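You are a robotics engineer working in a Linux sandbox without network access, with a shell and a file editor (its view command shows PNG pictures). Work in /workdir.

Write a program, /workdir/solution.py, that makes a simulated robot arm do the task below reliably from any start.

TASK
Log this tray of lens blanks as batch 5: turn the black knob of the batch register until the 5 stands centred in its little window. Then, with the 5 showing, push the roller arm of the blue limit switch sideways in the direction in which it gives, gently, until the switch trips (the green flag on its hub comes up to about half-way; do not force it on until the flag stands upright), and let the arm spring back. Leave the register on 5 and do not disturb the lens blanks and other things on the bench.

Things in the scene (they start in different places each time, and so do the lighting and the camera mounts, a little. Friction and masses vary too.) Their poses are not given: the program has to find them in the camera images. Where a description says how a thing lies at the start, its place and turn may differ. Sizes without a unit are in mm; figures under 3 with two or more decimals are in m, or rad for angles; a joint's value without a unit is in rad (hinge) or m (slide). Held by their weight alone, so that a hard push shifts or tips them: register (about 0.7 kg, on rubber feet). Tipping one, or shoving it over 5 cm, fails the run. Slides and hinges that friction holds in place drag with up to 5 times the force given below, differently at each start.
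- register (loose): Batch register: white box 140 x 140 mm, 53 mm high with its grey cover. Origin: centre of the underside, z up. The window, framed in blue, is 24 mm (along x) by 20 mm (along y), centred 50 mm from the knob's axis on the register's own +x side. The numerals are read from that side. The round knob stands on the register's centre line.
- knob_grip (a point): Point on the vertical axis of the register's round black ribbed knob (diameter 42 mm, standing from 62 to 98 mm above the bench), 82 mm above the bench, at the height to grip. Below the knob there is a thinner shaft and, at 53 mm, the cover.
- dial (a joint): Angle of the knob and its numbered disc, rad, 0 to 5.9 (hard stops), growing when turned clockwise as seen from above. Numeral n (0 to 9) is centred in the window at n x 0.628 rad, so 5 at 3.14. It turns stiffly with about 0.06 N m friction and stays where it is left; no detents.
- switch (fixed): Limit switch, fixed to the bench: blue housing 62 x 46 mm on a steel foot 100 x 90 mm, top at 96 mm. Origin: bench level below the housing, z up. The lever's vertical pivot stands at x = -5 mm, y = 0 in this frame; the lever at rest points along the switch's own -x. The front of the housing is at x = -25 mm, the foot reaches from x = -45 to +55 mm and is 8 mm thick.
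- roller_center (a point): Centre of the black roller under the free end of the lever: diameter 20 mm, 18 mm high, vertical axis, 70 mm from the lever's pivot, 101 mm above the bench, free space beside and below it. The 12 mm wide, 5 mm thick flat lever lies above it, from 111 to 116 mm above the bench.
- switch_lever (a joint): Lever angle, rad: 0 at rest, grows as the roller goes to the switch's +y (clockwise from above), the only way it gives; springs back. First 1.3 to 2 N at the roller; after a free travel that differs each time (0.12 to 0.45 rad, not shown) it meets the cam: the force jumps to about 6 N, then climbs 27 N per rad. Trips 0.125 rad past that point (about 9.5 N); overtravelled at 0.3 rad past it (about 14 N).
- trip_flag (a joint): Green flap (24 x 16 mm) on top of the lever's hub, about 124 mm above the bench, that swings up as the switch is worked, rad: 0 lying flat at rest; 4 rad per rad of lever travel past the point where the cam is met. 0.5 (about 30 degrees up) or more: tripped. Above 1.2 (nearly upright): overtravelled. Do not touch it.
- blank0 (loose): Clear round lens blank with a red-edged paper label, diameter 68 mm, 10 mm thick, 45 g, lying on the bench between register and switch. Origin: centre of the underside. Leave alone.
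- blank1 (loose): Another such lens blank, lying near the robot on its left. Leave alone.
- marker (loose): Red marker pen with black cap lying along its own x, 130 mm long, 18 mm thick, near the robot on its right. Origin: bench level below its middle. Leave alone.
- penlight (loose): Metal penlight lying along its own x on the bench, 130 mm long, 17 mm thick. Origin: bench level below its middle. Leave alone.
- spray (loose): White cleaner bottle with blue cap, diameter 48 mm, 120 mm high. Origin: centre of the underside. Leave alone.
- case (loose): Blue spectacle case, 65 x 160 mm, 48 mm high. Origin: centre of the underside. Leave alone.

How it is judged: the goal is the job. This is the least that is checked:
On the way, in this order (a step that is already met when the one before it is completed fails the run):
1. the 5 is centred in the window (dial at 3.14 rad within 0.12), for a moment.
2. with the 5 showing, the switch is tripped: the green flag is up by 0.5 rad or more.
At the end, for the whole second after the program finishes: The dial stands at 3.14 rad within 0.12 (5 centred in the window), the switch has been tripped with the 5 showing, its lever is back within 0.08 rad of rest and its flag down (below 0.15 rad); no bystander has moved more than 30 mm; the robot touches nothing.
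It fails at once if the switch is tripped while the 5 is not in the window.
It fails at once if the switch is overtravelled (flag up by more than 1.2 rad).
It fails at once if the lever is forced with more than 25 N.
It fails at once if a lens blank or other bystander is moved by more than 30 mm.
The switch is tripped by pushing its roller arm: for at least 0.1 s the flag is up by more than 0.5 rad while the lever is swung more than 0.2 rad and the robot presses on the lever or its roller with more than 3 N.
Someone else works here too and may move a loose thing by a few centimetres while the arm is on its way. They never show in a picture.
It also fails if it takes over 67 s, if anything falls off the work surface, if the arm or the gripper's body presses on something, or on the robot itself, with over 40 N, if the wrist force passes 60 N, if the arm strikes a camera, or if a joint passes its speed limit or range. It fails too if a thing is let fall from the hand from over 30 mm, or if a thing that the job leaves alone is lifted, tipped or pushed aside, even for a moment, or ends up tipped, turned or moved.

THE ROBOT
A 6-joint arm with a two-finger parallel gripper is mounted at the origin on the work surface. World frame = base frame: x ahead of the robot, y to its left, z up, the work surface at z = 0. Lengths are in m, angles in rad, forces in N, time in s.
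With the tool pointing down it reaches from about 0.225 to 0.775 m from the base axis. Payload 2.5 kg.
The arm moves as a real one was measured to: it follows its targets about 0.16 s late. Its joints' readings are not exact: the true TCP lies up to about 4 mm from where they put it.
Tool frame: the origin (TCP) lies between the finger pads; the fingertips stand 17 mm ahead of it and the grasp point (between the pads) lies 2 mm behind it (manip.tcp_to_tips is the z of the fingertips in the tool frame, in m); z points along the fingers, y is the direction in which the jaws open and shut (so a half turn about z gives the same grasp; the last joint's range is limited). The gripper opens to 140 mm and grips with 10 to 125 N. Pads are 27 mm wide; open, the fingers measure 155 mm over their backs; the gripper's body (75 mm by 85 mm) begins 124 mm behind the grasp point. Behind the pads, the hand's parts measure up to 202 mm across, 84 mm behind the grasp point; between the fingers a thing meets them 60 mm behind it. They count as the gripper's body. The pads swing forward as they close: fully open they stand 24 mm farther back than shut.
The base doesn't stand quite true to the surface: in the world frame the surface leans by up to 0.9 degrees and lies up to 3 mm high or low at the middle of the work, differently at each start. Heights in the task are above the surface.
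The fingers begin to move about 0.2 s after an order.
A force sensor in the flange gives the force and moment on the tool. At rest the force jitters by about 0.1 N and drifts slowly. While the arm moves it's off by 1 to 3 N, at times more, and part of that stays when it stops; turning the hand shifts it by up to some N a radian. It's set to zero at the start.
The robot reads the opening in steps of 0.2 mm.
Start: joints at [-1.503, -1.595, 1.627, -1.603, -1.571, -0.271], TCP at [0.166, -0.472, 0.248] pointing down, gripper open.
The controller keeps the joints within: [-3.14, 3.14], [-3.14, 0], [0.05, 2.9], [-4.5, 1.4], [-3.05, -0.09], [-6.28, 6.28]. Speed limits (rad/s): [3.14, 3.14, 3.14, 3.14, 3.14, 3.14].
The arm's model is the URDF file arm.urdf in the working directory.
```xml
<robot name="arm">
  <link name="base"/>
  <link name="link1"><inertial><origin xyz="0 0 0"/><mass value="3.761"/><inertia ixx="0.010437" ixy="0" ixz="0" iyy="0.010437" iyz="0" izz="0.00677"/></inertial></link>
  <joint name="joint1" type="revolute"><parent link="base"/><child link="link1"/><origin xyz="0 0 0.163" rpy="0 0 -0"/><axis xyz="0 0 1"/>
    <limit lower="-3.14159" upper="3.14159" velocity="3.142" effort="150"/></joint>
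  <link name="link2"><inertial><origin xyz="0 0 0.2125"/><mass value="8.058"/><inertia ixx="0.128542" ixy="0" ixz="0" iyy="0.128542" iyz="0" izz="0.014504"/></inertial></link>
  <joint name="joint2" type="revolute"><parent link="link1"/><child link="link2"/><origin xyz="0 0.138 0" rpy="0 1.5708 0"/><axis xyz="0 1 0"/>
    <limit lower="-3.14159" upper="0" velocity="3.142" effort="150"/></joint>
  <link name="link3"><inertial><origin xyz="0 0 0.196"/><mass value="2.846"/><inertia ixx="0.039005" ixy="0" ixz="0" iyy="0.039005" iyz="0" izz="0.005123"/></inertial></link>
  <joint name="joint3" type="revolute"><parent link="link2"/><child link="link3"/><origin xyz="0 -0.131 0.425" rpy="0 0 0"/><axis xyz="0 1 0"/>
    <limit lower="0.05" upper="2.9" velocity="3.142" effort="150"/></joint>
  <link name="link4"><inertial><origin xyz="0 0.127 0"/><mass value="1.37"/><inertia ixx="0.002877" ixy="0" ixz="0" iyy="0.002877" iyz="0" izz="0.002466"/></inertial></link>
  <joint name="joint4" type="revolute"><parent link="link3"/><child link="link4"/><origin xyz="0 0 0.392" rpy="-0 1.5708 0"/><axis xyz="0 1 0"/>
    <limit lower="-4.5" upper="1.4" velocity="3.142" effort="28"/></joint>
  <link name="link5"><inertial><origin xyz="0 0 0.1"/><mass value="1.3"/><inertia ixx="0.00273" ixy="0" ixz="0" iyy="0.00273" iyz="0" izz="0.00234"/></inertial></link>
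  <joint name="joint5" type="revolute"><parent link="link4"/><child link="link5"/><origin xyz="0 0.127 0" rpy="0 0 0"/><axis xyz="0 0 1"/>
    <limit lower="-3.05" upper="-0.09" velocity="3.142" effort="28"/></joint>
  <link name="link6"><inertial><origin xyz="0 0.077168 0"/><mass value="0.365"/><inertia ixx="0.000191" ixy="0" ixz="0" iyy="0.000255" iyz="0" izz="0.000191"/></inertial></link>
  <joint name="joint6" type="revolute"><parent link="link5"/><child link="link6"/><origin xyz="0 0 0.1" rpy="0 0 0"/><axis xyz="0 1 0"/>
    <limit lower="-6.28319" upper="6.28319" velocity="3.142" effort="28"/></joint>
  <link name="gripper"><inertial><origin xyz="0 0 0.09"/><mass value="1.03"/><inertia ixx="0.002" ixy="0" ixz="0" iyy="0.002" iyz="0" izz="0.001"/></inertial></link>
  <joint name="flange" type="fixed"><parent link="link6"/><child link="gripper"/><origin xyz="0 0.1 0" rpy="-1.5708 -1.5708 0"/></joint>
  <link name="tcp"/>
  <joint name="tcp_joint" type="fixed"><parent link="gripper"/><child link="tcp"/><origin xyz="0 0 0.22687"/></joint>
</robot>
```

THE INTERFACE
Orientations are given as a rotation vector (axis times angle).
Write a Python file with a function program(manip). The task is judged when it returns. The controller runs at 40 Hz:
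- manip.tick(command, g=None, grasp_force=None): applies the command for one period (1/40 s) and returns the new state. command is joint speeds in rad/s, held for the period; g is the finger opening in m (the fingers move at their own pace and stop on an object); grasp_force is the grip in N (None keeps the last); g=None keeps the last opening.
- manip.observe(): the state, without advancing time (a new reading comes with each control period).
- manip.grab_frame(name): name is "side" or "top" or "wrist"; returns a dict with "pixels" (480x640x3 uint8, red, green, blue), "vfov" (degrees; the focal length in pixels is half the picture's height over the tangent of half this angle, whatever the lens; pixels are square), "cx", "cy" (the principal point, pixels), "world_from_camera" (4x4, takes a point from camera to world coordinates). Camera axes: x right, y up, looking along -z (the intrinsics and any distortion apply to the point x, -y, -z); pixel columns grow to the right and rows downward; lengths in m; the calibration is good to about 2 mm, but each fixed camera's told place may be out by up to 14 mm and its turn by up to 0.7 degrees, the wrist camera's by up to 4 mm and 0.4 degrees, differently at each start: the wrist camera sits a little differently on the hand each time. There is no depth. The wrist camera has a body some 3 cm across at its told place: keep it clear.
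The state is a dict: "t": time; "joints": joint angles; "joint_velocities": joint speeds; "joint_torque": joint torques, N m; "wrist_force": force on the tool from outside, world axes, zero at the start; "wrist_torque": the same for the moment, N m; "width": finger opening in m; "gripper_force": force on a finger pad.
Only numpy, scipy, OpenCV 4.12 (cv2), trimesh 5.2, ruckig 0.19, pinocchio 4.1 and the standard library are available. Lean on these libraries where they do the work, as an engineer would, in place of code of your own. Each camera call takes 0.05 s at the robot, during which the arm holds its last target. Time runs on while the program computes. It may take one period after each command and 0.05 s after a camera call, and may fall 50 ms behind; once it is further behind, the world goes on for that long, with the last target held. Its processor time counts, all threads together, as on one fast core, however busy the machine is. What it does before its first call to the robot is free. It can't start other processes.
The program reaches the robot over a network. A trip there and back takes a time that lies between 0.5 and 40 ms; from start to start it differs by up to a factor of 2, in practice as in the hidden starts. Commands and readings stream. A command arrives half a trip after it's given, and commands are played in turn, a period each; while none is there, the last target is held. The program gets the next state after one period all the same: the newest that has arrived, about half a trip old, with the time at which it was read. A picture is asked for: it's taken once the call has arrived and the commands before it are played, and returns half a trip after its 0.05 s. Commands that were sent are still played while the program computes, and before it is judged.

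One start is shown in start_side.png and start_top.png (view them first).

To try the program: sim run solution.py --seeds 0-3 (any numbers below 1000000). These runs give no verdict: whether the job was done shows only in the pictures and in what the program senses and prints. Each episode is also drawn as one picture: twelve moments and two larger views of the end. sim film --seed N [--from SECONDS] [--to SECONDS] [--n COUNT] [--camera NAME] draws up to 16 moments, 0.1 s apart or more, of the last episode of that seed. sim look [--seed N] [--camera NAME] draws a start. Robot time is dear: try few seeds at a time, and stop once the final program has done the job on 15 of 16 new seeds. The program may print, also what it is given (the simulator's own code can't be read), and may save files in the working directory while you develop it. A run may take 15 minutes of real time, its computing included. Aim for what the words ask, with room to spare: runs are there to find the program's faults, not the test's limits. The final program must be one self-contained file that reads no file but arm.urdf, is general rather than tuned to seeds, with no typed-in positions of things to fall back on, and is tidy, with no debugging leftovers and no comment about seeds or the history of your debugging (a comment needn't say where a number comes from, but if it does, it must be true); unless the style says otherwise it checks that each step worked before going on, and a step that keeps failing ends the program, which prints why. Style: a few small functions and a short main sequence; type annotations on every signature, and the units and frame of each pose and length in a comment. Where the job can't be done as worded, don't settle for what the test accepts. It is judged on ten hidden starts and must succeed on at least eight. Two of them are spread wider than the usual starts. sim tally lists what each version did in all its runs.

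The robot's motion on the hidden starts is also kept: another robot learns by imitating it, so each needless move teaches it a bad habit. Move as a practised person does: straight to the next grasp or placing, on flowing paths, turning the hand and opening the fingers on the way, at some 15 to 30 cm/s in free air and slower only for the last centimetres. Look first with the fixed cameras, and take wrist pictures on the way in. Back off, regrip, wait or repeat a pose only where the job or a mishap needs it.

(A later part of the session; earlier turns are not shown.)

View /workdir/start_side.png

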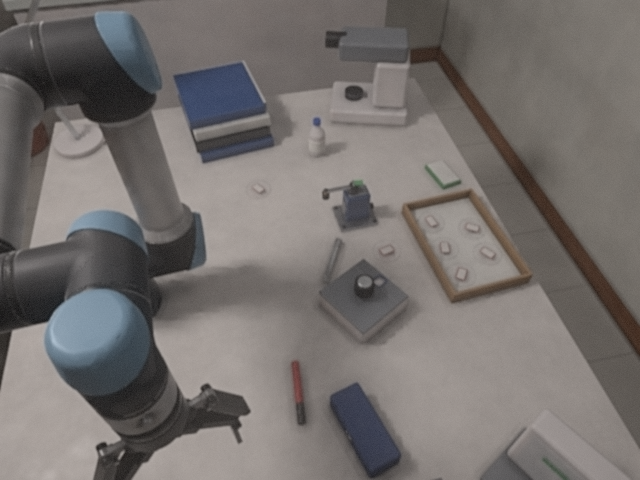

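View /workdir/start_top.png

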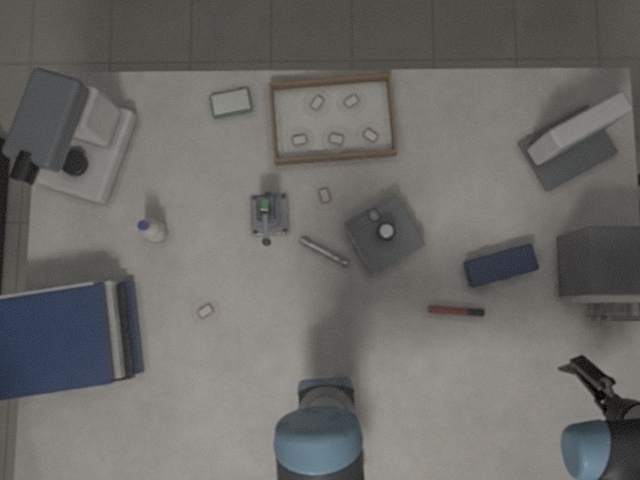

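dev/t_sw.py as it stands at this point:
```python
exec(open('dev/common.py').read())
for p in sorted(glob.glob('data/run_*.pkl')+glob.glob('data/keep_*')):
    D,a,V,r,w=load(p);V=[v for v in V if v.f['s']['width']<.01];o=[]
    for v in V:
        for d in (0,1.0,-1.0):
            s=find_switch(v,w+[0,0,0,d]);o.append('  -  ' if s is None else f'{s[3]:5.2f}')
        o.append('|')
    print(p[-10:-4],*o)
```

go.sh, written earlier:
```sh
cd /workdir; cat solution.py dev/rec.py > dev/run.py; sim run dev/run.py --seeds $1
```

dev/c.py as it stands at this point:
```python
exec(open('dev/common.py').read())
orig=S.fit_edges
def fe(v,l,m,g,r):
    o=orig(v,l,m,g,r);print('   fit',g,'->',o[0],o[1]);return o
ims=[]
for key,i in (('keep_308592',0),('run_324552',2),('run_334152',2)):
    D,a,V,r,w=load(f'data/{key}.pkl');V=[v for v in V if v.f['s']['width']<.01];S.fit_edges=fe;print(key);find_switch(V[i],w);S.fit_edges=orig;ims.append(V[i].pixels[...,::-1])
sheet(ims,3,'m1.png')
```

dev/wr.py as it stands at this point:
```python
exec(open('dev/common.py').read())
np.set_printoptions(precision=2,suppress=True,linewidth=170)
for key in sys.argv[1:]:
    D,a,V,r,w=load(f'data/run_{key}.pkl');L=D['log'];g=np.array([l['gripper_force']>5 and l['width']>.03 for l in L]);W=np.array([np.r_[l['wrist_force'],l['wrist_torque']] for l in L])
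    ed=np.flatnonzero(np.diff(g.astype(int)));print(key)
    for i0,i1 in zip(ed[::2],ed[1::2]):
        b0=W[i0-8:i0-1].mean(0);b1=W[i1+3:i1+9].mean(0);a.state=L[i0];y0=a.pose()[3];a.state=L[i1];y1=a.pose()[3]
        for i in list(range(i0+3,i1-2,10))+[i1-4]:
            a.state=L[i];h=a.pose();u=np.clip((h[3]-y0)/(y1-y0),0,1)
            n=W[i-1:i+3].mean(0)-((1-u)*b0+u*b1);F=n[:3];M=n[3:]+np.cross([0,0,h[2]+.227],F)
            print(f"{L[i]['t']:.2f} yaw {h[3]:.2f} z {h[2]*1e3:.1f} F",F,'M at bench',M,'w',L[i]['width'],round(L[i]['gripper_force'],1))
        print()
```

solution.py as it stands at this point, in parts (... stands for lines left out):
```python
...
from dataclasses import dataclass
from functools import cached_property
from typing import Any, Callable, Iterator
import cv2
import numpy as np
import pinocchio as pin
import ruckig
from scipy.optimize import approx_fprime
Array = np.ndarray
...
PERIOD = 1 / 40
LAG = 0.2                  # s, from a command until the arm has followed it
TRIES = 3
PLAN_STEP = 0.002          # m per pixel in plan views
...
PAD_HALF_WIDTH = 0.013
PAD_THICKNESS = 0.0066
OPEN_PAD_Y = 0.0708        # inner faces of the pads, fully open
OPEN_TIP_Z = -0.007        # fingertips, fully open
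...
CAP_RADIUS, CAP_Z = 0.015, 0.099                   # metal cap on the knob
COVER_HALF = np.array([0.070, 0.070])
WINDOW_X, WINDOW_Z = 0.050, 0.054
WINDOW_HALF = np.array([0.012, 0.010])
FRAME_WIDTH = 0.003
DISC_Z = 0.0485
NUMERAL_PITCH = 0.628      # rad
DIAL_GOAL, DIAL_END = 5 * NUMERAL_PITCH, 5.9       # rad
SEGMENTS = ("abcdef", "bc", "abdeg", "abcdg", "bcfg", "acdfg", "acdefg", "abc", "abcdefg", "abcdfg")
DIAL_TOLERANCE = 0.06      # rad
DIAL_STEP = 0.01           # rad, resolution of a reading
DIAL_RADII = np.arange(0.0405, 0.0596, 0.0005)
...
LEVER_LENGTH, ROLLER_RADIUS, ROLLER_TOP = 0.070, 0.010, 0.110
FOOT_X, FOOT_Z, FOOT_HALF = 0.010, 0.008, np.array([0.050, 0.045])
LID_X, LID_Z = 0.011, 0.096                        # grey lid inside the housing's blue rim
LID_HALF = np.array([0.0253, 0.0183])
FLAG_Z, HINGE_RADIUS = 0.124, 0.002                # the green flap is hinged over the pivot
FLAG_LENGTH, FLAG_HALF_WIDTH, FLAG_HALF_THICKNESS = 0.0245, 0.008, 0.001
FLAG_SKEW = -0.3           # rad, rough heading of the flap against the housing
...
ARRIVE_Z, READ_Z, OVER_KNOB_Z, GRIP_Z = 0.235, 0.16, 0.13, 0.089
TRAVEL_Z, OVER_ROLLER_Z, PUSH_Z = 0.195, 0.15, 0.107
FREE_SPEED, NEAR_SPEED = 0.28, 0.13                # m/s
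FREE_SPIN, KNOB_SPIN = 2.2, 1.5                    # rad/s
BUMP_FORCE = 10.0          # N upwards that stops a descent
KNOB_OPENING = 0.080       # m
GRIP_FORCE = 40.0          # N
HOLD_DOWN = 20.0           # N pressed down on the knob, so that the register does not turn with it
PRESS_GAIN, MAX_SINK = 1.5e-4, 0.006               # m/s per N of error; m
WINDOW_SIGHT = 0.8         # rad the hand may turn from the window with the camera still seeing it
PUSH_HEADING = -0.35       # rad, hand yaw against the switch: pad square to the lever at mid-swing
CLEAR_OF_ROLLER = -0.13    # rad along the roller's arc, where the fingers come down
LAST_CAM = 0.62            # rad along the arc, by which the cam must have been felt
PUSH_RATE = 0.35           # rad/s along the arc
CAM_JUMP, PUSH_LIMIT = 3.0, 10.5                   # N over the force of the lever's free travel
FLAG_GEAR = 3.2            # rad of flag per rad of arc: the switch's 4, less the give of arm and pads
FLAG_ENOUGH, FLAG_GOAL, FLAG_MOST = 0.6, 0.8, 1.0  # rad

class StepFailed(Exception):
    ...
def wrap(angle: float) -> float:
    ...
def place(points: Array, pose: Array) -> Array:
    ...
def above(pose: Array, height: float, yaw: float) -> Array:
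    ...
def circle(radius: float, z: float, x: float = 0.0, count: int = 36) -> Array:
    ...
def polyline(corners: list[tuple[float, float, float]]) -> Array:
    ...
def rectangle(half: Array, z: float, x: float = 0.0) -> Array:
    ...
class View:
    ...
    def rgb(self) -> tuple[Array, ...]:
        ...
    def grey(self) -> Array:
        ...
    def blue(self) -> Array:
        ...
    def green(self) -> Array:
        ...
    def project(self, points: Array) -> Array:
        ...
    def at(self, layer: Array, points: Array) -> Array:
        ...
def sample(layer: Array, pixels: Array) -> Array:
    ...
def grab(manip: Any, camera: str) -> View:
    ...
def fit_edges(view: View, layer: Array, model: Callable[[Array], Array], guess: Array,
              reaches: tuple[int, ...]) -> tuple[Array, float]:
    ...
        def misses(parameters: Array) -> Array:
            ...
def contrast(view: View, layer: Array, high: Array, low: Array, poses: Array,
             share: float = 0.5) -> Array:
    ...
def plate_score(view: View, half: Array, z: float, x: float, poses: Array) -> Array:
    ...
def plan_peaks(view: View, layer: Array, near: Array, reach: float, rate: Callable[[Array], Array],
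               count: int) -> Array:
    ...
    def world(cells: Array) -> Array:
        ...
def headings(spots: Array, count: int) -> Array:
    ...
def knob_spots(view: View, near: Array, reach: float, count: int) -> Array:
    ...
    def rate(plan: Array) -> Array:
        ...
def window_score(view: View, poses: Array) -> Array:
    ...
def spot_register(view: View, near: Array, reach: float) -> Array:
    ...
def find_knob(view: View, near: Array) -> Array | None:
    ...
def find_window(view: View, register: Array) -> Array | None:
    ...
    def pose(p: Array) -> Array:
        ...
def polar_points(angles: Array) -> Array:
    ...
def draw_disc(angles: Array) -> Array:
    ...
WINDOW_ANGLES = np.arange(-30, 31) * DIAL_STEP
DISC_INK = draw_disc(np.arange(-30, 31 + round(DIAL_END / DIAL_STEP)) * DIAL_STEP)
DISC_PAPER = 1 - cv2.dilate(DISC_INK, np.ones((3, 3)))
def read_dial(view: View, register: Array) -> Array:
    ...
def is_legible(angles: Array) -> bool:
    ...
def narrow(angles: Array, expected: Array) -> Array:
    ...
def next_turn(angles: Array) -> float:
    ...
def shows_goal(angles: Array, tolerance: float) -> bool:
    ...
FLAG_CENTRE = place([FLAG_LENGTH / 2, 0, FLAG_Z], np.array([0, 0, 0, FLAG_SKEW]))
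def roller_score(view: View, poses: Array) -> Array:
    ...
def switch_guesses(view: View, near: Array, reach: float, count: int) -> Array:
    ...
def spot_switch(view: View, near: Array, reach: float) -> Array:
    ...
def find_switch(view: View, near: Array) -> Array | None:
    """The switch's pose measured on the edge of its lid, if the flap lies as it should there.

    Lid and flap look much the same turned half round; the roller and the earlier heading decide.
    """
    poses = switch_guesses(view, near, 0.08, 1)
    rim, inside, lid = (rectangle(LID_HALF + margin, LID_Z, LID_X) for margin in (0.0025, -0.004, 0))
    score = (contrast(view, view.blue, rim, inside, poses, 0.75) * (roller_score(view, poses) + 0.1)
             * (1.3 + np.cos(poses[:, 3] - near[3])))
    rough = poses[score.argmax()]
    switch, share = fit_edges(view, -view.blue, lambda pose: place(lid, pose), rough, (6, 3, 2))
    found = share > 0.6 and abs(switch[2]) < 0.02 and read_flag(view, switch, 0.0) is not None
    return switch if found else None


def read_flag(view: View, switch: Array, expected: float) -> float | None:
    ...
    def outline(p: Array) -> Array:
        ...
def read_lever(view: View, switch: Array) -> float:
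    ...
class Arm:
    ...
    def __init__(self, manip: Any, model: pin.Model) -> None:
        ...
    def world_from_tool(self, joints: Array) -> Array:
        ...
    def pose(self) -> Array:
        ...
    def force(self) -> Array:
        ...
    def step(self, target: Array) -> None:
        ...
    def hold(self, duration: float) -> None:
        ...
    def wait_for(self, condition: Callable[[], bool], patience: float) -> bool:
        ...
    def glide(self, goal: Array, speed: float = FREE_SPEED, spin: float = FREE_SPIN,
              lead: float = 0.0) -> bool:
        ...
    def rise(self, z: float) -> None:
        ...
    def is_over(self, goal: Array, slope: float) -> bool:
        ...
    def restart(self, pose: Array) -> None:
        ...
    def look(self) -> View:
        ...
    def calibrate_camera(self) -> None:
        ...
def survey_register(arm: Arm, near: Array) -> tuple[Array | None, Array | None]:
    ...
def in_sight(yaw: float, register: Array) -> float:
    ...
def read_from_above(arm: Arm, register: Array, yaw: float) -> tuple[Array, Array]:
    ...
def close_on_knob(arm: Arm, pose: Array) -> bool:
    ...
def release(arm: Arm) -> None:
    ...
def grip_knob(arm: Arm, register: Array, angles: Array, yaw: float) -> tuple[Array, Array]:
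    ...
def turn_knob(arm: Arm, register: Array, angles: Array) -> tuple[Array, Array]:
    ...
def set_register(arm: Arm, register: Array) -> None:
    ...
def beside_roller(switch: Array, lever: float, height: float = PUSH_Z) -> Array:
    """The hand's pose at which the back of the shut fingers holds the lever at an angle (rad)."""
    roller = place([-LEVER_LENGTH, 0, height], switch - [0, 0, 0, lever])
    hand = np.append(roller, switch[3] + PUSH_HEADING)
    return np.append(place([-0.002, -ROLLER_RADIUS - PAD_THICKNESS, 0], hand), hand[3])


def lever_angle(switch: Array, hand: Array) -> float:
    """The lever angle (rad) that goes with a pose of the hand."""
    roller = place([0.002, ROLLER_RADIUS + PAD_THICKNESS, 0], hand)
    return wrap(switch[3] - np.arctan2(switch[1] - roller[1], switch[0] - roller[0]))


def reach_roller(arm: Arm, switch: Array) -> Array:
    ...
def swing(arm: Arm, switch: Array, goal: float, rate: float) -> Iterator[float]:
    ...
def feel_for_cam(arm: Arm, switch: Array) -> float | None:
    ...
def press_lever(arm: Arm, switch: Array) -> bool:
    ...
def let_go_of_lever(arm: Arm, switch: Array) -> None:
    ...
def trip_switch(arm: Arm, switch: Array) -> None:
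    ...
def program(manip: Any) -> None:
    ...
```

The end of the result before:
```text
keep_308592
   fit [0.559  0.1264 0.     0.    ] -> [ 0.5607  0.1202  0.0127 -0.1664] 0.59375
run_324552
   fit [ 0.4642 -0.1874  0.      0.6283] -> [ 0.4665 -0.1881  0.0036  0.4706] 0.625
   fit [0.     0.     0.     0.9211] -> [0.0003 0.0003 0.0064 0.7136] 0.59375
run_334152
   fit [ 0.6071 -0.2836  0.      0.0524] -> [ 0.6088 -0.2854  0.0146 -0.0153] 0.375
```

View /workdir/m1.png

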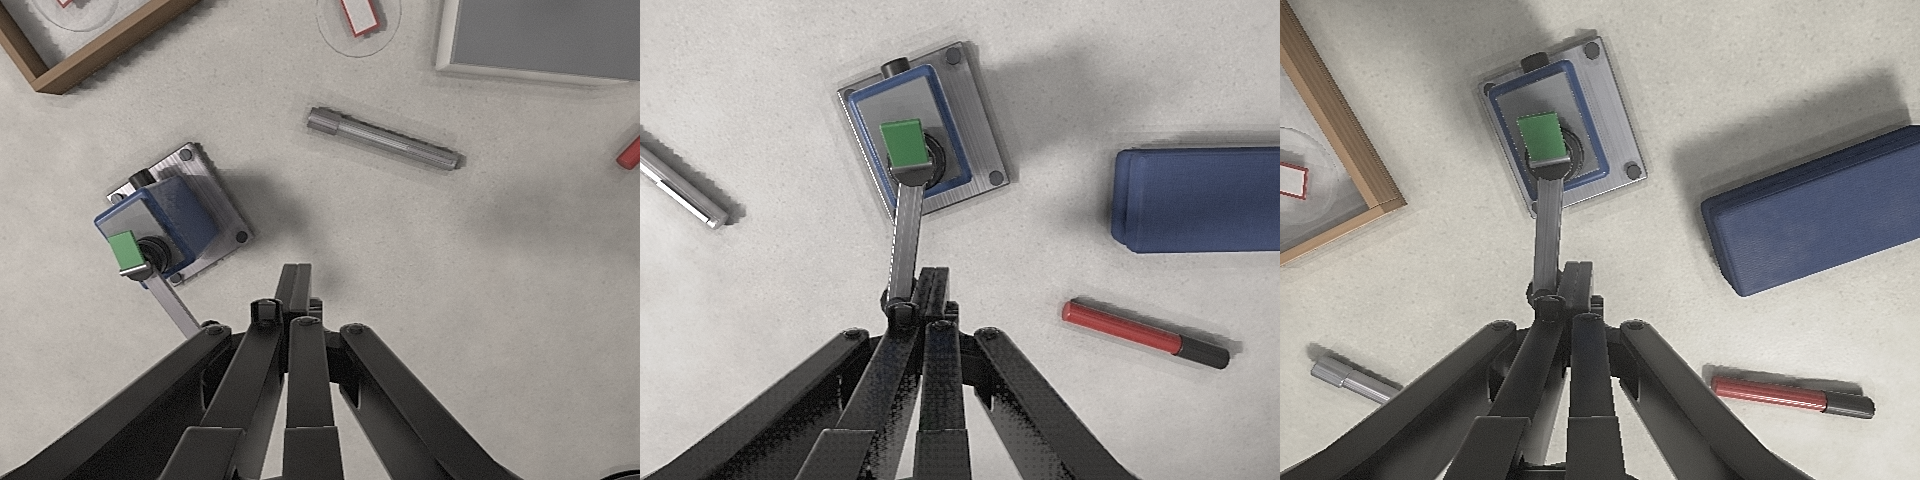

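```bash
cd /workdir; sed -i 's/rough, (6, 3, 2))/rough, (12, 6, 3, 2))/' solution.py; python dev/t_sw.py; bash dev/go.sh 114; bash dev/go.sh 200; bash dev/go.sh 204-205
```

```text
308592 -0.17 -0.17 -0.17 | -0.17 -0.17 -0.17 | -0.17 -0.17 -0.17 | -0.17 -0.17 -0.17 | -0.17 -0.17 -0.17 |
313503 -0.19 -0.19 -0.19 | -0.19 -0.19 -0.19 | -0.19 -0.19 -0.19 | -0.19 -0.19 -0.19 | -0.19 -0.19 -0.19 | -0.19 -0.19 -0.19 |
313591  0.12  0.12  0.12 |  0.12  0.12  0.12 |  0.12  0.12  0.12 |  0.12  0.12  0.12 |
315862 -0.29 -0.29 -0.29 | -0.29 -0.29 -0.29 | -0.29 -0.29 -0.29 | -0.29 -0.29 -0.29 |
308108 -0.36 -0.36 -0.36 | -0.36 -0.36 -0.36 | -0.36 -0.36 -0.36 | -0.36 -0.36 -0.36 |
308592 -0.17 -0.17 -0.17 | -0.17 -0.17 -0.17 | -0.17 -0.17 -0.17 | -0.16 -0.16 -0.16 |
313230 -0.14 -0.14 -0.14 | -0.15 -0.15 -0.15 | -0.14 -0.14 -0.14 | -0.15 -0.15 -0.15 |
313503 -0.19 -0.19 -0.19 | -0.19 -0.19 -0.19 | -0.19 -0.19 -0.19 | -0.19 -0.19 -0.19 | -0.19 -0.19 -0.19 | -0.19 -0.19 -0.19 |
313591  0.12  0.12  0.12 |  0.12  0.12  0.12 |  0.12  0.12  0.12 |  0.11  0.11  0.11 |
315862 -0.29 -0.29 -0.29 | -0.29 -0.29 -0.29 | -0.29 -0.29 -0.29 | -0.29 -0.29 -0.29 |
324552  0.40  0.40  0.40 |  0.41  0.41  0.41 |  0.41   -     -   |  0.41  0.41  0.41 |
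334152 -0.19 -0.19 -0.19 | -0.19 -0.19 -0.19 | -0.19   -     -   | -0.19 -0.19 -0.19 |
seed 114: ran (16.09 s, 0.13 s of it while the program computed)
  peaks (forces smoothed over 0.04 s; joint_speed as a share of its limit): {'wrist_N': 22.63, 'joint_speed': 0.69}
  printed:
    Register set: dial at 3.14 rad.
    Switch tripped: flag up by 0.74 rad.
    Lever back at -0.00 rad.
    KEY 322452
seed 114 drawn, picture: /workdir/pics/film_16_114.png
1 run
seed 200: ran (16.11 s)
  peaks (forces smoothed over 0.04 s; joint_speed as a share of its limit): {'wrist_N': 18.01, 'joint_speed': 0.69}
  printed:
    Register set: dial at 3.14 rad.
    Switch tripped: flag up by 0.70 rad.
    Lever back at 0.03 rad.
    KEY 308108
seed 200 drawn, picture: /workdir/pics/film_17_200.png
1 run
seed 204: ran (15.62 s, 0.17 s of it while the program computed)
  peaks (forces smoothed over 0.04 s; joint_speed as a share of its limit): {'wrist_N': 17.51, 'joint_speed': 0.56}
  printed:
    Register set: dial at 3.12 rad.
    Switch tripped: flag up by 0.74 rad.
    Lever back at -0.02 rad.
    KEY 307264
seed 205: ran (16.98 s, 0.17 s of it while the program computed)
  peaks (forces smoothed over 0.04 s; joint_speed as a share of its limit): {'wrist_N': 17.1, 'joint_speed': 0.47}
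  printed:
    Register set: dial at 3.13 rad.
    Switch tripped: flag up by 0.69 rad.
    Lever back at -0.02 rad.
    KEY 322984
seed 204 drawn, picture: /workdir/pics/film_19_204.png
seed 205 drawn, picture: /workdir/pics/film_19_205.png
2 run
```

```bash
cd /workdir; python dev/an.py 322452 308108 307264 322984 | sed 's/np.float64//g;s/array//g'
```

View /workdir/m1.png

View /workdir/m2.png

```text
== 322452 [ 0.574  -0.18    0.      0.4363] [0.4938 0.2285 0.     0.4189]
2.6 hand [ 0.573 -0.184  0.197  0.402] knob [ 0.5851 -0.1671 -0.0008] ((0.456), ([0.42]), False) 0.08
2.9 hand [ 0.576 -0.179  0.16   0.42 ] knob [ 0.5848 -0.1674 -0.0006] ((0.455), ([0.38]), False) 0.08
3.5 hand [ 0.583 -0.169  0.102  0.419] knob [ 0.584  -0.1679 -0.0006] ((0.455), ([0.36]), False) 0.08
4.5 hand [ 0.584 -0.168  0.089  0.191] knob [ 0.5843 -0.1675  0.001 ] ((0.453), ([0.61]), False) 0.04
5.3 hand [ 0.584 -0.167  0.089 -0.414] knob [ 0.5849 -0.1672  0.0021] ((0.45), ([1.21]), True) 0.04
8.3 hand [ 0.585 -0.167  0.144 -0.711] knob [ 0.5848 -0.1685  0.0022] ((0.454), ([3.14]), True) 0.08
9.9 hand [ 0.46   0.131  0.188 -0.017] sw [ 0.5087  0.241  -0.0024  0.3474] (0.0, -0.04, (-0.764))
10.4 hand [0.437 0.18  0.178 0.027] sw [ 0.5077  0.2403 -0.0005  0.3514] (0.30928791662462535, -0.01, (-0.21))
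13.1 hand [ 0.436  0.231  0.106 -0.   ] sw None (0.7390194743880465, 0.24, (0.455))
14.7 hand [0.448 0.184 0.189 0.001] sw [ 0.5078  0.2405 -0.0008  0.3538] (0.09128772510949153, 0.0, (-0.253))
== 308108 [ 0.626   0.1     0.     -0.6981] [ 0.526  -0.2689  0.     -0.3142]
3.3 hand [ 0.623  0.099  0.197 -0.711] knob [0.6341 0.1089 0.0029] ((-0.734), ([0.84]), False) 0.08
3.6 hand [ 0.626  0.101  0.162 -0.705] knob [0.6339 0.1089 0.0033] ((-0.736), ([0.84]), False) 0.08
4.1 hand [ 0.632  0.107  0.105 -0.705] knob [0.6335 0.1088 0.0036] ((-0.739), ([0.83]), False) 0.08
5.2 hand [ 0.634  0.109  0.093 -1.076] knob [0.6337 0.1083 0.0053] ((-0.742), ([1.19]), True) 0.04
8.0 hand [ 0.634  0.108  0.144 -1.89 ] knob [0.6338 0.1086 0.0063] ((-0.727), ([3.14]), True) 0.08
9.8 hand [ 0.473 -0.228  0.189 -0.806] sw [ 0.5288 -0.2614  0.005  -0.3589] (0.34319478464191977, 0.0, (0.44))
10.2 hand [ 0.447 -0.265  0.183 -0.689] sw [ 0.5303 -0.2601  0.0056 -0.3526] (0.24441245123461597, 0.02, (-0.264))
13.0 hand [ 0.473 -0.219  0.113 -0.704] sw [ 0.5297 -0.2593  0.0053 -0.3607] (0.7017056836889859, 0.42, (0.509))
14.8 hand [ 0.449 -0.265  0.196 -0.703] sw [ 0.5301 -0.2602  0.0075 -0.3545] (0.19849058902209274, 0.02, (-0.256))
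== 307264 [ 0.628   0.214   0.     -0.1745] [ 0.4904 -0.1704  0.     -0.3665]
3.8 hand [ 0.624  0.213  0.197 -0.193] knob [0.6175 0.2227 0.0035] ((-0.21), ([1.5]), False) 0.08
4.1 hand [ 0.626  0.215  0.164 -0.185] knob [0.6176 0.2226 0.0039] ((-0.212), ([1.5]), True) 0.08
4.6 hand [ 0.619  0.221  0.105 -0.185] knob [0.6178 0.2222 0.0045] ((-0.211), ([1.5]), True) 0.08
7.4 hand [ 0.618  0.222  0.133 -1.355] knob [0.6183 0.2217 0.0064] ((-0.215), ([3.12]), True) 0.08
9.2 hand [ 0.441 -0.122  0.189 -0.771] sw [ 0.4802 -0.1628  0.0021 -0.3665] (0.23042825377570691, 0.02, (0.722))
9.6 hand [ 0.408 -0.163  0.18  -0.731] sw [ 0.4805 -0.1637  0.0036 -0.3667] (0.2629688944032735, -0.15, (-0.174))
12.5 hand [ 0.425 -0.12   0.111 -0.718] sw [ 0.4804 -0.1631  0.0017 -0.371 ] (0.7467619886591707, 0.32, (0.536))
14.3 hand [ 0.399 -0.167  0.194 -0.717] sw [ 0.4806 -0.1638  0.0034 -0.3634] (0.19252636877117374, -0.01, (-0.25))
== 322984 [ 0.602   0.258   0.     -0.3491] [ 0.6164 -0.3364  0.     -0.3665]
3.9 hand [ 0.597  0.257  0.197 -0.367] knob [0.5978 0.2507 0.0021] ((-0.346), ([1.84]), True) 0.08
4.3 hand [ 0.599  0.255  0.153 -0.208] knob [0.5979 0.2505 0.0025] ((-0.343), ([1.84]), True) 0.08
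4.9 hand [0.598 0.252 0.103 0.151] knob [0.598  0.2504 0.0027] ((-0.347), ([1.84]), True) 0.08
6.6 hand [ 0.598  0.251  0.092 -1.096] knob [0.5985 0.2508 0.0031] ((-0.353), ([3.08]), True) 0.04
7.4 hand [ 0.598  0.251  0.124 -1.146] knob [0.5983 0.2511 0.0031] ((-0.35), ([3.13]), True) 0.08
9.8 hand [ 0.544 -0.29   0.191 -0.772] sw [ 0.614  -0.3387  0.0031 -0.7597] (0.32646907885374155, -0.0, (0.044))
10.2 hand [ 0.54  -0.324  0.179 -0.864] sw [ 0.6146 -0.3384  0.0022 -0.7523] (0.07330621818742034, 0.01, (-0.382))
13.8 hand [ 0.589 -0.275  0.109 -1.104] sw [ 0.6141 -0.3375  0.0026 -0.7522] (0.6793478277127475, 0.46, (0.674))
15.6 hand [ 0.538 -0.311  0.192 -1.103] sw [ 0.614  -0.3384  0.0033 -0.7586] (0.07931153126838619, -0.03, (-0.255))
```

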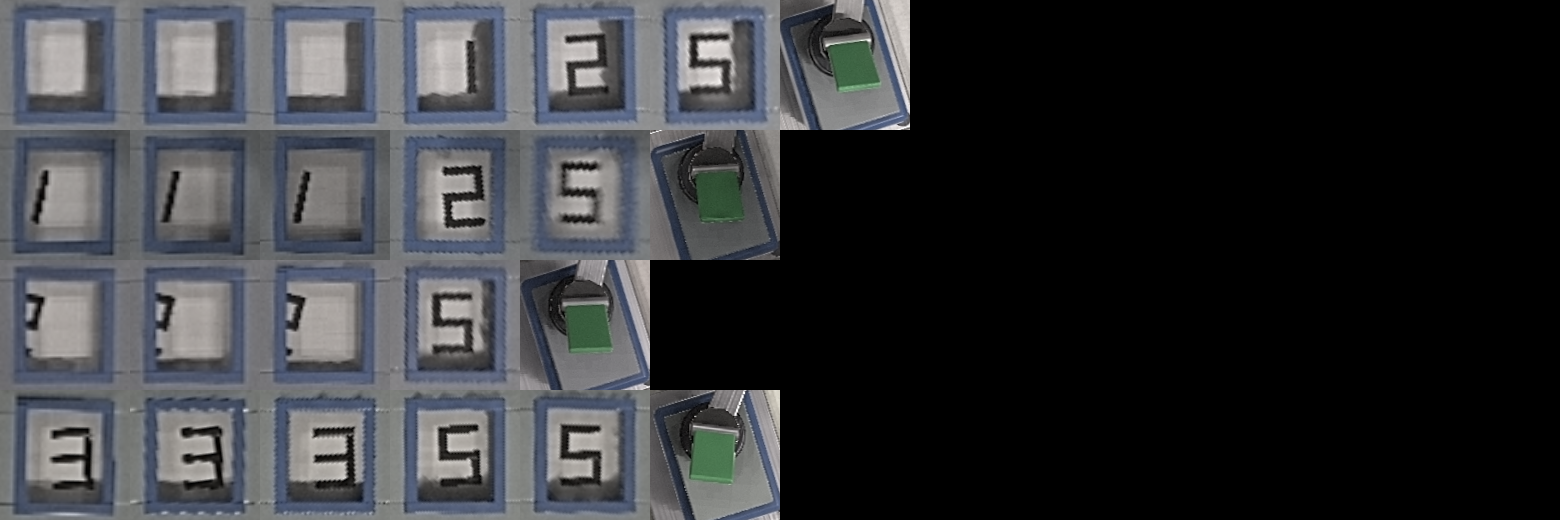

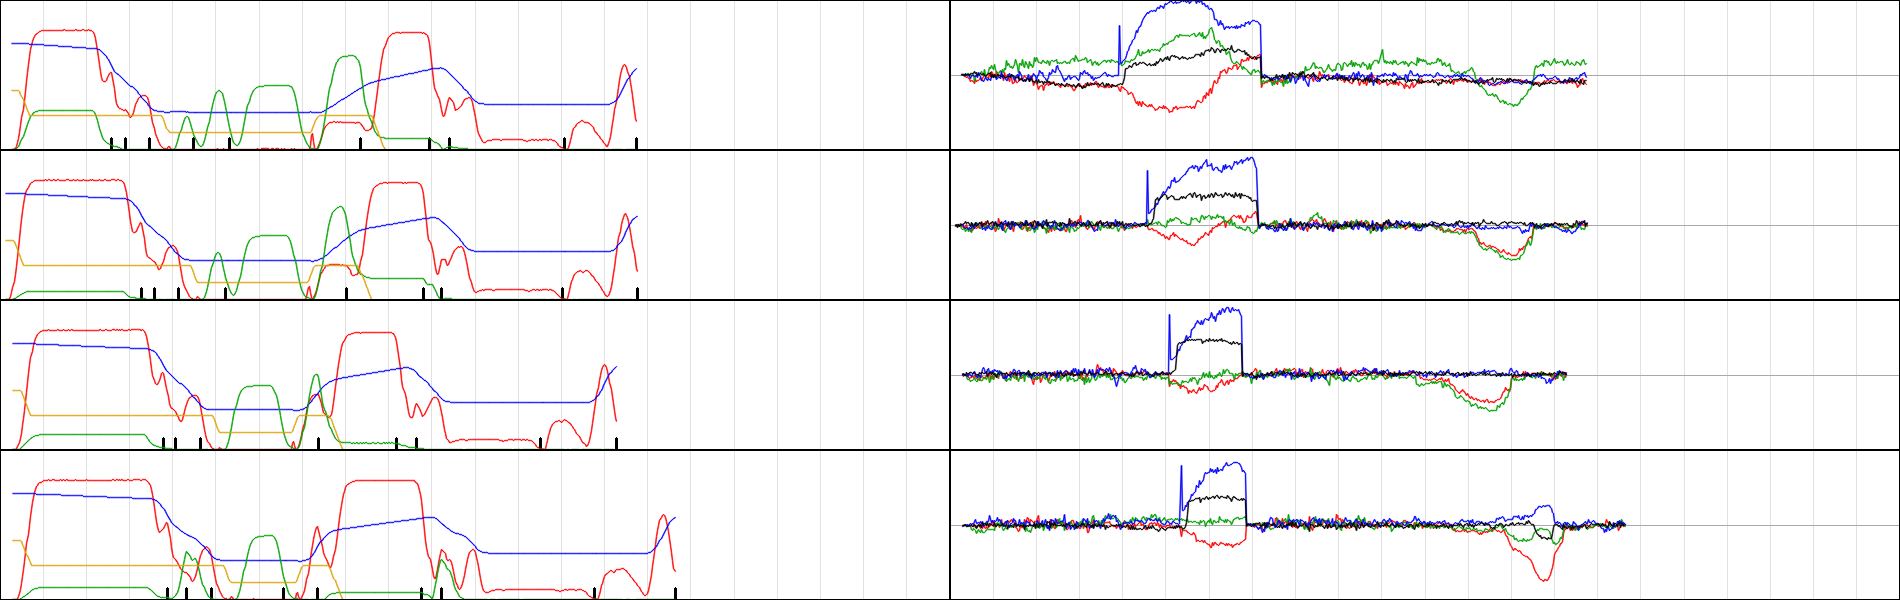

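```bash
cd /workdir; cat > dev/push.py <<'E'
exec(open('dev/common.py').read())
for key in sys.argv[1:]:
    D,a,V,r,w=load(f'data/run_{key}.pkl');L=D['log'];V=[v for v in V if v.f['s']['width']<.01];sw=find_switch(V[1],w)
    R=pin.rpy.rpyToMatrix(0,0,sw[3]-.35);o=[]
    for l in L:
        a.state=l;h=a.pose()
        if l['t']>V[0].f['s']['t'] and h[2]<sw[2]+.111:o.append((lever_angle(sw,h),*(R.T@l['wrist_force'])))
    o=np.array(o);o[:,1:]-=o[4:12,1:].mean(0);k=o[:,0].argmax();print(key,'peak %.1f'%np.linalg.norm(o[:,1:],axis=1).max(),' '.join(f"{x:.2f}:({fx:.0f},{-fy:.0f},{fz:.0f})" for x,fx,fy,fz in o[20:k+16:7]))
E
python dev/push.py 322452 308108 307264 322984 313230 324552 334152 313591
```

```text
322452 peak 12.2 0.00:(0,2,-0) 0.06:(0,3,-0) 0.12:(0,3,-0) 0.18:(0,3,-1) 0.24:(-0,7,-1) 0.29:(-1,9,-3) 0.35:(-1,9,-2) 0.41:(-0,10,-2) 0.45:(0,12,-2) 0.45:(0,10,-2) 0.32:(-1,8,-2)
308108 peak 12.3 0.00:(-0,1,-0) 0.06:(-0,2,-0) 0.12:(0,2,0) 0.18:(-0,3,-1) 0.24:(0,2,0) 0.30:(0,7,-1) 0.36:(-0,9,-1) 0.41:(-0,9,-1) 0.47:(0,11,-1) 0.51:(-0,12,-1) 0.49:(0,11,-2) 0.35:(-0,6,-2)
307264 peak 11.7 0.00:(1,2,-0) 0.06:(0,2,-0) 0.12:(0,2,0) 0.18:(-0,2,1) 0.24:(0,3,1) 0.30:(0,7,-0) 0.36:(1,7,-0) 0.42:(-0,10,0) 0.48:(-0,10,0) 0.53:(0,11,0) 0.54:(1,11,1) 0.45:(1,8,-1) 0.28:(-1,4,1)
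322984 peak 15.9 0.00:(0,2,-0) 0.06:(-1,2,0) 0.12:(-1,2,0) 0.18:(-1,2,0) 0.24:(0,3,-0) 0.31:(0,2,-0) 0.37:(-1,2,1) 0.43:(-0,4,0) 0.48:(-1,7,1) 0.54:(-0,9,1) 0.60:(-1,10,1) 0.65:(-5,12,3) 0.67:(-6,14,4) 0.63:(-1,11,2) 0.47:(1,6,-1)
313230 peak 10.9 0.00:(-1,2,0) 0.06:(-1,1,0) 0.12:(-0,2,0) 0.19:(-1,3,0) 0.25:(-0,2,0) 0.31:(-1,5,-0) 0.36:(-1,7,0) 0.42:(-0,8,-1) 0.48:(-1,9,-1) 0.53:(-1,10,-1) 0.55:(-0,10,-0) 0.51:(-0,9,-0) 0.35:(-1,7,-0)
324552 peak 12.4 0.01:(1,1,-1) 0.07:(-0,1,-1) 0.13:(0,1,-1) 0.19:(-0,2,-0) 0.25:(-0,5,-2) 0.31:(0,8,-3) 0.37:(0,8,-3) 0.43:(-0,10,-4) 0.48:(0,12,-4) 0.50:(0,11,-4) 0.43:(-0,9,-4) 0.27:(1,5,-1)
334152 peak 11.2 -0.00:(0,-0,-0) 0.06:(1,1,-1) 0.12:(1,1,-1) 0.18:(0,1,-1) 0.23:(0,6,-2) 0.29:(1,7,-3) 0.35:(1,9,-2) 0.41:(1,9,-3) 0.45:(1,10,-3) 0.46:(1,10,-3) 0.35:(0,8,-2)
313591 peak 12.1 -0.01:(-0,1,-0) 0.05:(-1,2,-1) 0.11:(0,1,-1) 0.17:(-0,2,-1) 0.23:(-1,1,-0) 0.30:(-0,1,-0) 0.36:(-1,1,-1) 0.42:(-1,2,-1) 0.47:(-1,6,-3) 0.53:(-0,8,-3) 0.59:(-1,9,-3) 0.64:(-1,10,-3) 0.67:(-3,11,-3) 0.64:(-0,10,-4) 0.50:(-0,6,-2)
```

```bash
cd /workdir; python - <<'E'
s=open('solution.py').read()
def rep(a,b):
    global s
    assert a in s,a
    s=s.replace(a,b)
rep("PUSH_HEADING = -0.35       # rad, hand yaw against the switch: pad square to the lever at mid-swing\nCLEAR_OF_ROLLER = -0.13 ",
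"PUSH_HEADING = -0.5        # rad, hand yaw against the switch: pad about square to the tripped lever\nROLLER_FROM_HAND = np.array([0.004, ROLLER_RADIUS + PAD_THICKNESS, 0])     # m, axes turned by hand yaw\nCLEAR_OF_ROLLER = -0.15 ")
rep("place([-0.002, -ROLLER_RADIUS - PAD_THICKNESS, 0], hand)","place(-ROLLER_FROM_HAND, hand)")
rep("place([0.002, ROLLER_RADIUS + PAD_THICKNESS, 0], hand)","place(ROLLER_FROM_HAND, hand)")
open('solution.py','w').write(s)
E
sed -i 's/sw\[3\]-.35/sw[3]+PUSH_HEADING/' dev/push.py
cat > dev/shift.py <<'E'

_survey=survey_register;_n=[0]
def survey_register(arm,near):
    p,a=_survey(arm,near);_n[0]+=1
    if p is not None and _n[0]==1:p=p+[0.025,-0.038,0,0.15]
    return p,a
_spot=spot_register
def spot_register(*a):return _spot(*a)+[0.025,-0.038,0,0.15]
E
cat solution.py dev/shift.py dev/rec.py > dev/run.py; sim run dev/run.py --seeds 205; python dev/an.py 322984 | sed 's/np.float64//g;s/array//g'; python dev/push.py 322984
```

View /workdir/m2.png

```text
seed 205: ran (17.28 s)
  peaks (forces smoothed over 0.04 s; joint_speed as a share of its limit): {'wrist_N': 18.65, 'joint_speed': 0.47}
  printed:
    Register set: dial at 3.14 rad.
    Switch tripped: flag up by 0.70 rad.
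    Lever back at -0.04 rad.
    KEY 322984
seed 205 drawn, picture: /workdir/pics/film_20_205.png
1 run
== 322984 [ 0.602   0.258   0.     -0.3491] [ 0.6164 -0.3364  0.     -0.3665]
3.6 hand [ 0.623  0.219  0.197 -0.22 ] knob [0.598  0.2515 0.0016] ((-0.346), ([1.84]), True) 0.08
4.1 hand [ 0.625  0.218  0.153 -0.058] knob [0.5976 0.2515 0.0014] ((-0.344), ([1.84]), True) 0.08
4.6 hand [0.609 0.236 0.135 0.298] knob [0.5983 0.2511 0.0035] ((-0.348), ([1.84]), True) 0.08
5.2 hand [0.598 0.251 0.104 0.304] knob [0.598  0.2505 0.0027] ((-0.347), ([1.84]), True) 0.08
6.9 hand [ 0.598  0.251  0.092 -0.945] knob [0.5982 0.2512 0.0021] ((-0.354), ([3.08]), True) 0.04
7.6 hand [ 0.598  0.251  0.124 -0.996] knob [0.5982 0.2512 0.0029] ((-0.35), ([3.13]), True) 0.08
10.0 hand [ 0.542 -0.284  0.19  -0.886] sw [ 0.6137 -0.3387  0.0037 -0.7587] (0.35860321625140096, -0.0, (0.08))
10.5 hand [ 0.537 -0.323  0.179 -1.018] sw [ 0.6143 -0.3386  0.0031 -0.7584] (0.0, -0.03, (-0.423))
14.0 hand [ 0.588 -0.271  0.11  -1.259] sw [ 0.6141 -0.3374  0.0024 -0.7566] (0.7065916607393058, 0.54, (0.682))
15.9 hand [ 0.535 -0.309  0.193 -1.258] sw [ 0.6136 -0.3385  0.0037 -0.7532] (0.0845770995959374, -0.01, (-0.284))
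322984 peak 12.6 -0.02:(-0,0,1) 0.04:(-0,2,-0) 0.10:(0,2,0) 0.16:(0,2,-1) 0.22:(-0,2,0) 0.28:(-1,2,1) 0.35:(0,2,1) 0.41:(0,2,2) 0.46:(0,7,2) 0.52:(-1,8,2) 0.58:(-1,9,2) 0.64:(-0,10,2) 0.68:(0,12,3) 0.67:(1,11,2) 0.55:(0,8,1)
```

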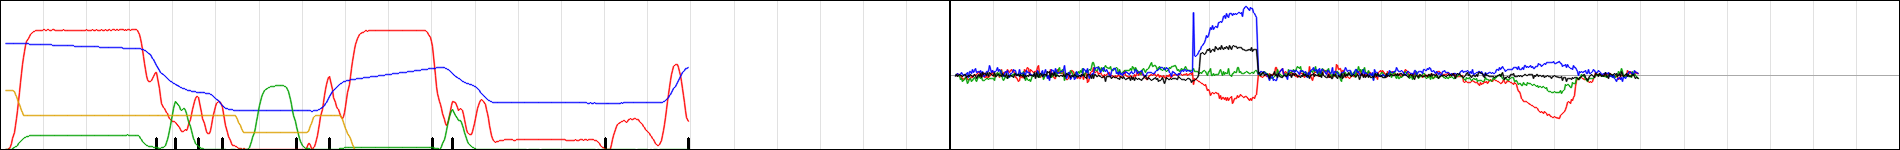

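```bash
cd /workdir; sed -n '1,80p;325,475p' solution.py; awk 'length>110{print FNR}' solution.py; python - <<'E'
import ast,re
src=open('/workdir/solution.py').read();t=ast.parse(src)
for n in ast.walk(t):
    if isinstance(n,ast.FunctionDef) and (n.returns is None or any(a.annotation is None and a.arg!='self' for a in n.args.args)):print('unannotated',n.name)
for name in set(re.findall(r'\b[A-Z][A-Z_]{2,}\b',src))|{n.name for n in ast.walk(t) if isinstance(n,ast.FunctionDef)}:
    if len(re.findall(r'\b'+name+r'\b',src))<2:print('once',name)
E
```

```text
"""Turn the batch register to 5, then trip the limit switch and let it spring back.

The top camera gives rough places; wrist pictures taken on the way in give exact ones and read the
window. The switch's cam is found by feel, and the flag is checked with the wrist camera.

Lengths are in m, angles in rad, forces in N and times in s. A pose is (x, y, z, yaw) in the
world frame. The hand always points down; its pose is that of the TCP and its yaw is the heading
of the tool's x axis, the side on which the wrist camera sits. A thing's pose is the point at
bench level under its knob or pivot, and the heading of its own x axis.
"""
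from dataclasses import dataclass
from functools import cached_property
from typing import Any, Callable, Iterator

import cv2
import numpy as np
import pinocchio as pin
import ruckig
from scipy.optimize import approx_fprime

Array = np.ndarray
cv2.setNumThreads(1)

PERIOD = 1 / 40
LAG = 0.2                  # s, from a command until the arm has followed it
TRIES = 3
PLAN_STEP = 0.002          # m per pixel in plan views

# Hand, tool frame, m.
PAD_HALF_WIDTH = 0.013
PAD_THICKNESS = 0.0066
OPEN_PAD_Y = 0.0708        # inner faces of the pads, fully open
OPEN_TIP_Z = -0.007        # fingertips, fully open

# Register, own frame, m.
CAP_RADIUS, CAP_Z = 0.015, 0.099                   # metal cap on the knob
COVER_HALF = np.array([0.070, 0.070])
WINDOW_X, WINDOW_Z = 0.050, 0.054
WINDOW_HALF = np.array([0.012, 0.010])
FRAME_WIDTH = 0.003
DISC_Z = 0.0485
NUMERAL_PITCH = 0.628      # rad
DIAL_GOAL, DIAL_END = 5 * NUMERAL_PITCH, 5.9       # rad
SEGMENTS = ("abcdef", "bc", "abdeg", "abcdg", "bcfg", "acdfg", "acdefg", "abc", "abcdefg", "abcdfg")
DIAL_TOLERANCE = 0.06      # rad
DIAL_STEP = 0.01           # rad, resolution of a reading
DIAL_RADII = np.arange(0.0405, 0.0596, 0.0005)

# Switch, own frame with the origin under the pivot, m.
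LEVER_LENGTH, ROLLER_RADIUS, ROLLER_TOP = 0.070, 0.010, 0.110
FOOT_X, FOOT_Z, FOOT_HALF = 0.010, 0.008, np.array([0.050, 0.045])
LID_X, LID_Z = 0.011, 0.096                        # grey lid inside the housing's blue rim
LID_HALF = np.array([0.0253, 0.0183])
FLAG_Z, HINGE_RADIUS = 0.124, 0.002                # the green flap is hinged over the pivot
FLAG_LENGTH, FLAG_HALF_WIDTH, FLAG_HALF_THICKNESS = 0.0245, 0.008, 0.001
FLAG_SKEW = -0.3           # rad, rough heading of the flap against the housing

# Motion. Heights are those of the TCP above the bench, m.
ARRIVE_Z, READ_Z, OVER_KNOB_Z, GRIP_Z = 0.235, 0.16, 0.13, 0.089
TRAVEL_Z, OVER_ROLLER_Z, PUSH_Z = 0.195, 0.15, 0.107
FREE_SPEED, NEAR_SPEED = 0.28, 0.13                # m/s
FREE_SPIN, KNOB_SPIN = 2.2, 1.5                    # rad/s
BUMP_FORCE = 10.0          # N upwards that stops a descent
KNOB_OPENING = 0.080       # m
GRIP_FORCE = 40.0          # N
HOLD_DOWN = 20.0           # N pressed down on the knob, so that the register does not turn with it
PRESS_GAIN, MAX_SINK = 1.5e-4, 0.006               # m/s per N of error; m
WINDOW_SIGHT = 0.8         # rad the hand may turn from the window with the camera still seeing it
PUSH_HEADING = -0.5        # rad, hand yaw against the switch: pad about square to the tripped lever
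ROLLER_FROM_HAND = np.array([0.004, ROLLER_RADIUS + PAD_THICKNESS, 0])     # m, axes turned by hand yaw
CLEAR_OF_ROLLER = -0.15    # rad along the roller's arc, where the fingers come down
LAST_CAM = 0.62            # rad along the arc, by which the cam must have been felt
PUSH_RATE = 0.35           # rad/s along the arc
CAM_JUMP, PUSH_LIMIT = 3.0, 10.5                   # N over the force of the lever's free travel
FLAG_GEAR = 3.2            # rad of flag per rad of arc: the switch's 4, less the give of arm and pads
FLAG_ENOUGH, FLAG_GOAL, FLAG_MOST = 0.6, 0.8, 1.0  # rad


class StepFailed(Exception):
    """A step of the job could not be done."""
def read_dial(view: View, register: Array) -> Array:
    """The dial angles (rad) that agree with what the window shows, the likeliest first.

    What lies in the frame's shadow counts as neither ink nor paper, so a half-hidden numeral gives
    several angles rather than a wrong one.
    """
    points = polar_points(WINDOW_ANGLES)[1:-1]
    eye = place(view.pose[:3, 3] - register[:3], np.array([0, 0, 0, -register[3]]))
    through = points + (eye - points) * (WINDOW_Z - DISC_Z) / (eye[2] - DISC_Z)
    visible = np.all([np.abs(p[..., :2] - [WINDOW_X, 0]) < WINDOW_HALF - margin
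                      for p, margin in ((points, 0.0), (through, 0.0008))], axis=(0, 3)).astype(np.float32)
    seen = view.at(view.grey, place(points, register))
    level = seen / np.percentile(seen[visible > 0], 90)
    ridge = level / np.maximum(cv2.morphologyEx(level * visible, cv2.MORPH_CLOSE, np.ones((9, 9))), 0.01)
    surely_ink = np.clip(np.maximum((0.8 - ridge) / 0.25, (0.3 - level) / 0.1), 0, 1)
    surely_paper = np.clip(np.minimum((level - 0.5) / 0.2, (ridge - 0.7) / 0.2), 0, 1)
    cost = sum(cv2.matchTemplate(drawn, np.float32(against * visible), cv2.TM_CCORR)
               for drawn, against in ((DISC_INK, surely_paper), (DISC_PAPER, surely_ink))).min(0)
    order = np.argsort(cost)
    return order[cost[order] < 1.1 * cost.min() + 11] * DIAL_STEP


def is_legible(angles: Array) -> bool:
    """Whether the possible dial angles (rad) all mean the same numeral."""
    return bool(np.ptp(angles) < 0.1)


def narrow(angles: Array, expected: Array) -> Array:
    """Those of the dial angles that agree with an earlier reading; all of them if none does."""
    agree = np.abs(angles[:, None] - expected).min(1) < 0.25
    return angles[agree] if agree.any() else angles


def next_turn(angles: Array) -> float:
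    """The clockwise turn (rad) to the 5 or, if the window can't be read, to a whole numeral."""
    if is_legible(angles):
        return DIAL_GOAL - angles[0]
    turns = np.r_[-63:-9, 10:64] * DIAL_STEP
    ends = angles + turns[:, None]
    off_centre = np.abs(ends - NUMERAL_PITCH * np.round(ends / NUMERAL_PITCH)).mean(1)
    travel = np.abs(turns) + np.abs(DIAL_GOAL - ends).mean(1)
    past_stop = (np.maximum(-ends, 0) + np.maximum(ends - DIAL_END, 0)).max(1)
    return float(turns[np.argmin(5 * off_centre + travel + 20 * past_stop)])


def shows_goal(angles: Array, tolerance: float) -> bool:
    """Whether the 5 is surely centred within a tolerance (rad)."""
    return is_legible(angles) and abs(angles[0] - DIAL_GOAL) < tolerance


# ---------------------------------------------------------------- the switch in pictures

FLAG_CENTRE = place([FLAG_LENGTH / 2, 0, FLAG_Z], np.array([0, 0, 0, FLAG_SKEW]))


def roller_score(view: View, poses: Array) -> Array:
    """For each pose (n, 4) of the lever: how well the black roller shows."""
    roller, clear = (circle(radius, ROLLER_TOP, -LEVER_LENGTH, 12) for radius in (0.006, 0.02))
    return contrast(view, np.log(view.grey), clear, roller, poses)


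def switch_guesses(view: View, near: Array, reach: float, count: int) -> Array:
    """Poses (n, 4) of the switch that put its flap on one of the greenest spots."""
    poses = headings(plan_peaks(view, view.green, near[:3] + [0, 0, FLAG_Z], reach,
                                lambda plan: cv2.blur(plan, (9, 9)), count), 120)
    poses[:, :3] = place(-FLAG_CENTRE, poses)
    return poses


def spot_switch(view: View, near: Array, reach: float) -> Array:
    """The switch's rough pose from a distant camera: green flap, blue rim, black roller, foot."""
    poses = switch_guesses(view, near, reach, 3)
    flap, beside = (circle(radius, 0, count=12) + FLAG_CENTRE for radius in (0.004, 0.022))
    rim, around = (rectangle(LID_HALF + margin, LID_Z, LID_X) for margin in (0.0025, 0.04))
    score = (contrast(view, view.green, flap, beside, poses)
             * (contrast(view, view.blue, rim, around, poses) + 0.1)
             * (roller_score(view, poses) + 0.05)
             * (plate_score(view, FOOT_HALF, FOOT_Z, FOOT_X, poses) + 0.05))
    return poses[score.argmax()]


def find_switch(view: View, near: Array) -> Array | None:
    """The switch's pose measured on the edge of its lid, if the flap lies as it should there.

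    Lid and flap look much the same turned half round; the roller and the earlier heading decide.
    """
    poses = switch_guesses(view, near, 0.08, 1)
    rim, inside, lid = (rectangle(LID_HALF + margin, LID_Z, LID_X) for margin in (0.0025, -0.004, 0))
    score = (contrast(view, view.blue, rim, inside, poses, 0.75) * (roller_score(view, poses) + 0.1)
             * (1.3 + np.cos(poses[:, 3] - near[3])))
    rough = poses[score.argmax()]
    switch, share = fit_edges(view, -view.blue, lambda pose: place(lid, pose), rough, (12, 6, 3, 2))
    found = share > 0.6 and abs(switch[2]) < 0.02 and read_flag(view, switch, 0.0) is not None
    return switch if found else None


def read_flag(view: View, switch: Array, expected: float) -> float | None:
    """How far the flag is up (rad), from its foreshortening; coarse below some 0.4 rad."""
    def outline(p: Array) -> Array:
        """p is a small shift (x, y) and turn of the hinge, and the cosine of the flag's angle."""
        cos, sin = p[3], np.sqrt(max(1 - p[3] ** 2, 0))
        hinge = (HINGE_RADIUS * cos - FLAG_HALF_THICKNESS * sin, FLAG_Z + HINGE_RADIUS * sin)
        tip = (FLAG_LENGTH * cos + FLAG_HALF_THICKNESS * sin, FLAG_Z + FLAG_LENGTH * sin)
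        corners = ((hinge, -1), (tip, -1), (tip, 1), (hinge, 1), (hinge, -1))
        edges = polyline([(x, side * FLAG_HALF_WIDTH, z) for (x, z), side in corners])
        return place(edges, switch + [p[0], p[1], 0, FLAG_SKEW + p[2]])

    guess = np.array([0, 0, 0, np.cos(max(expected, 0.4))])
    fit, share = fit_edges(view, view.green, outline, guess, (20, 8, 4, 2))
    if share < 0.6 or np.hypot(fit[0], fit[1]) > 0.005:
        return None
    return float(np.arccos(np.clip(fit[3], 0, 1)))


def read_lever(view: View, switch: Array) -> float:
    """The lever's angle (rad), from where the roller shows."""
    angles = np.arange(-0.2, 0.7, 0.01)
    score = roller_score(view, switch - np.outer(angles, [0, 0, 0, 1]))
    return float(np.median(angles[score > 0.6 * score.max()]))


# ---------------------------------------------------------------- the arm

class Arm:
    """Jerk-limited motion of the downward-pointing hand, and its camera."""

    def __init__(self, manip: Any, model: pin.Model) -> None:
        self.manip, self.model, self.data = manip, model, model.createData()
        self.tcp = model.getFrameId("tcp")
        self.state = manip.observe()
        self.joints = np.array(self.state["joints"])       # as commanded
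        self.target = self.pose()                          # the hand's pose as commanded
        self.opening: float | None = None                  # of the fingers, m
        self.press: float | None = None                    # upward wrist force to hold, N
        self.sink = 0.0                                    # m below the target, to hold that force
        self.mount = np.eye(4)                             # true camera to told camera, m
        self.planner, self.plan = ruckig.Ruckig(4, PERIOD), ruckig.InputParameter(4)
        self.plan.current_position = self.target
        self.plan.max_acceleration, self.plan.max_jerk = [0.8, 0.8, 0.8, 7], [6, 6, 6, 50]    # m, rad, s
        self.plan.synchronization = ruckig.Synchronization.Phase

    def world_from_tool(self, joints: Array) -> Array:
        """The 4x4 transform (m) for joint angles (rad)."""
        pin.framesForwardKinematics(self.model, self.data, joints)
        return self.data.oMf[self.tcp].homogeneous

    def pose(self) -> Array:
        """The hand's measured pose; the yaw counts whole turns."""
        joints = np.array(self.state["joints"])
        return np.append(self.world_from_tool(joints)[:3, 3], joints[0] - joints[5])

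once program
once LOCAL_WORLD_ALIGNED
once INTER_LINEAR
once __init__
once TM_CCORR
once MORPH_CLOSE
```

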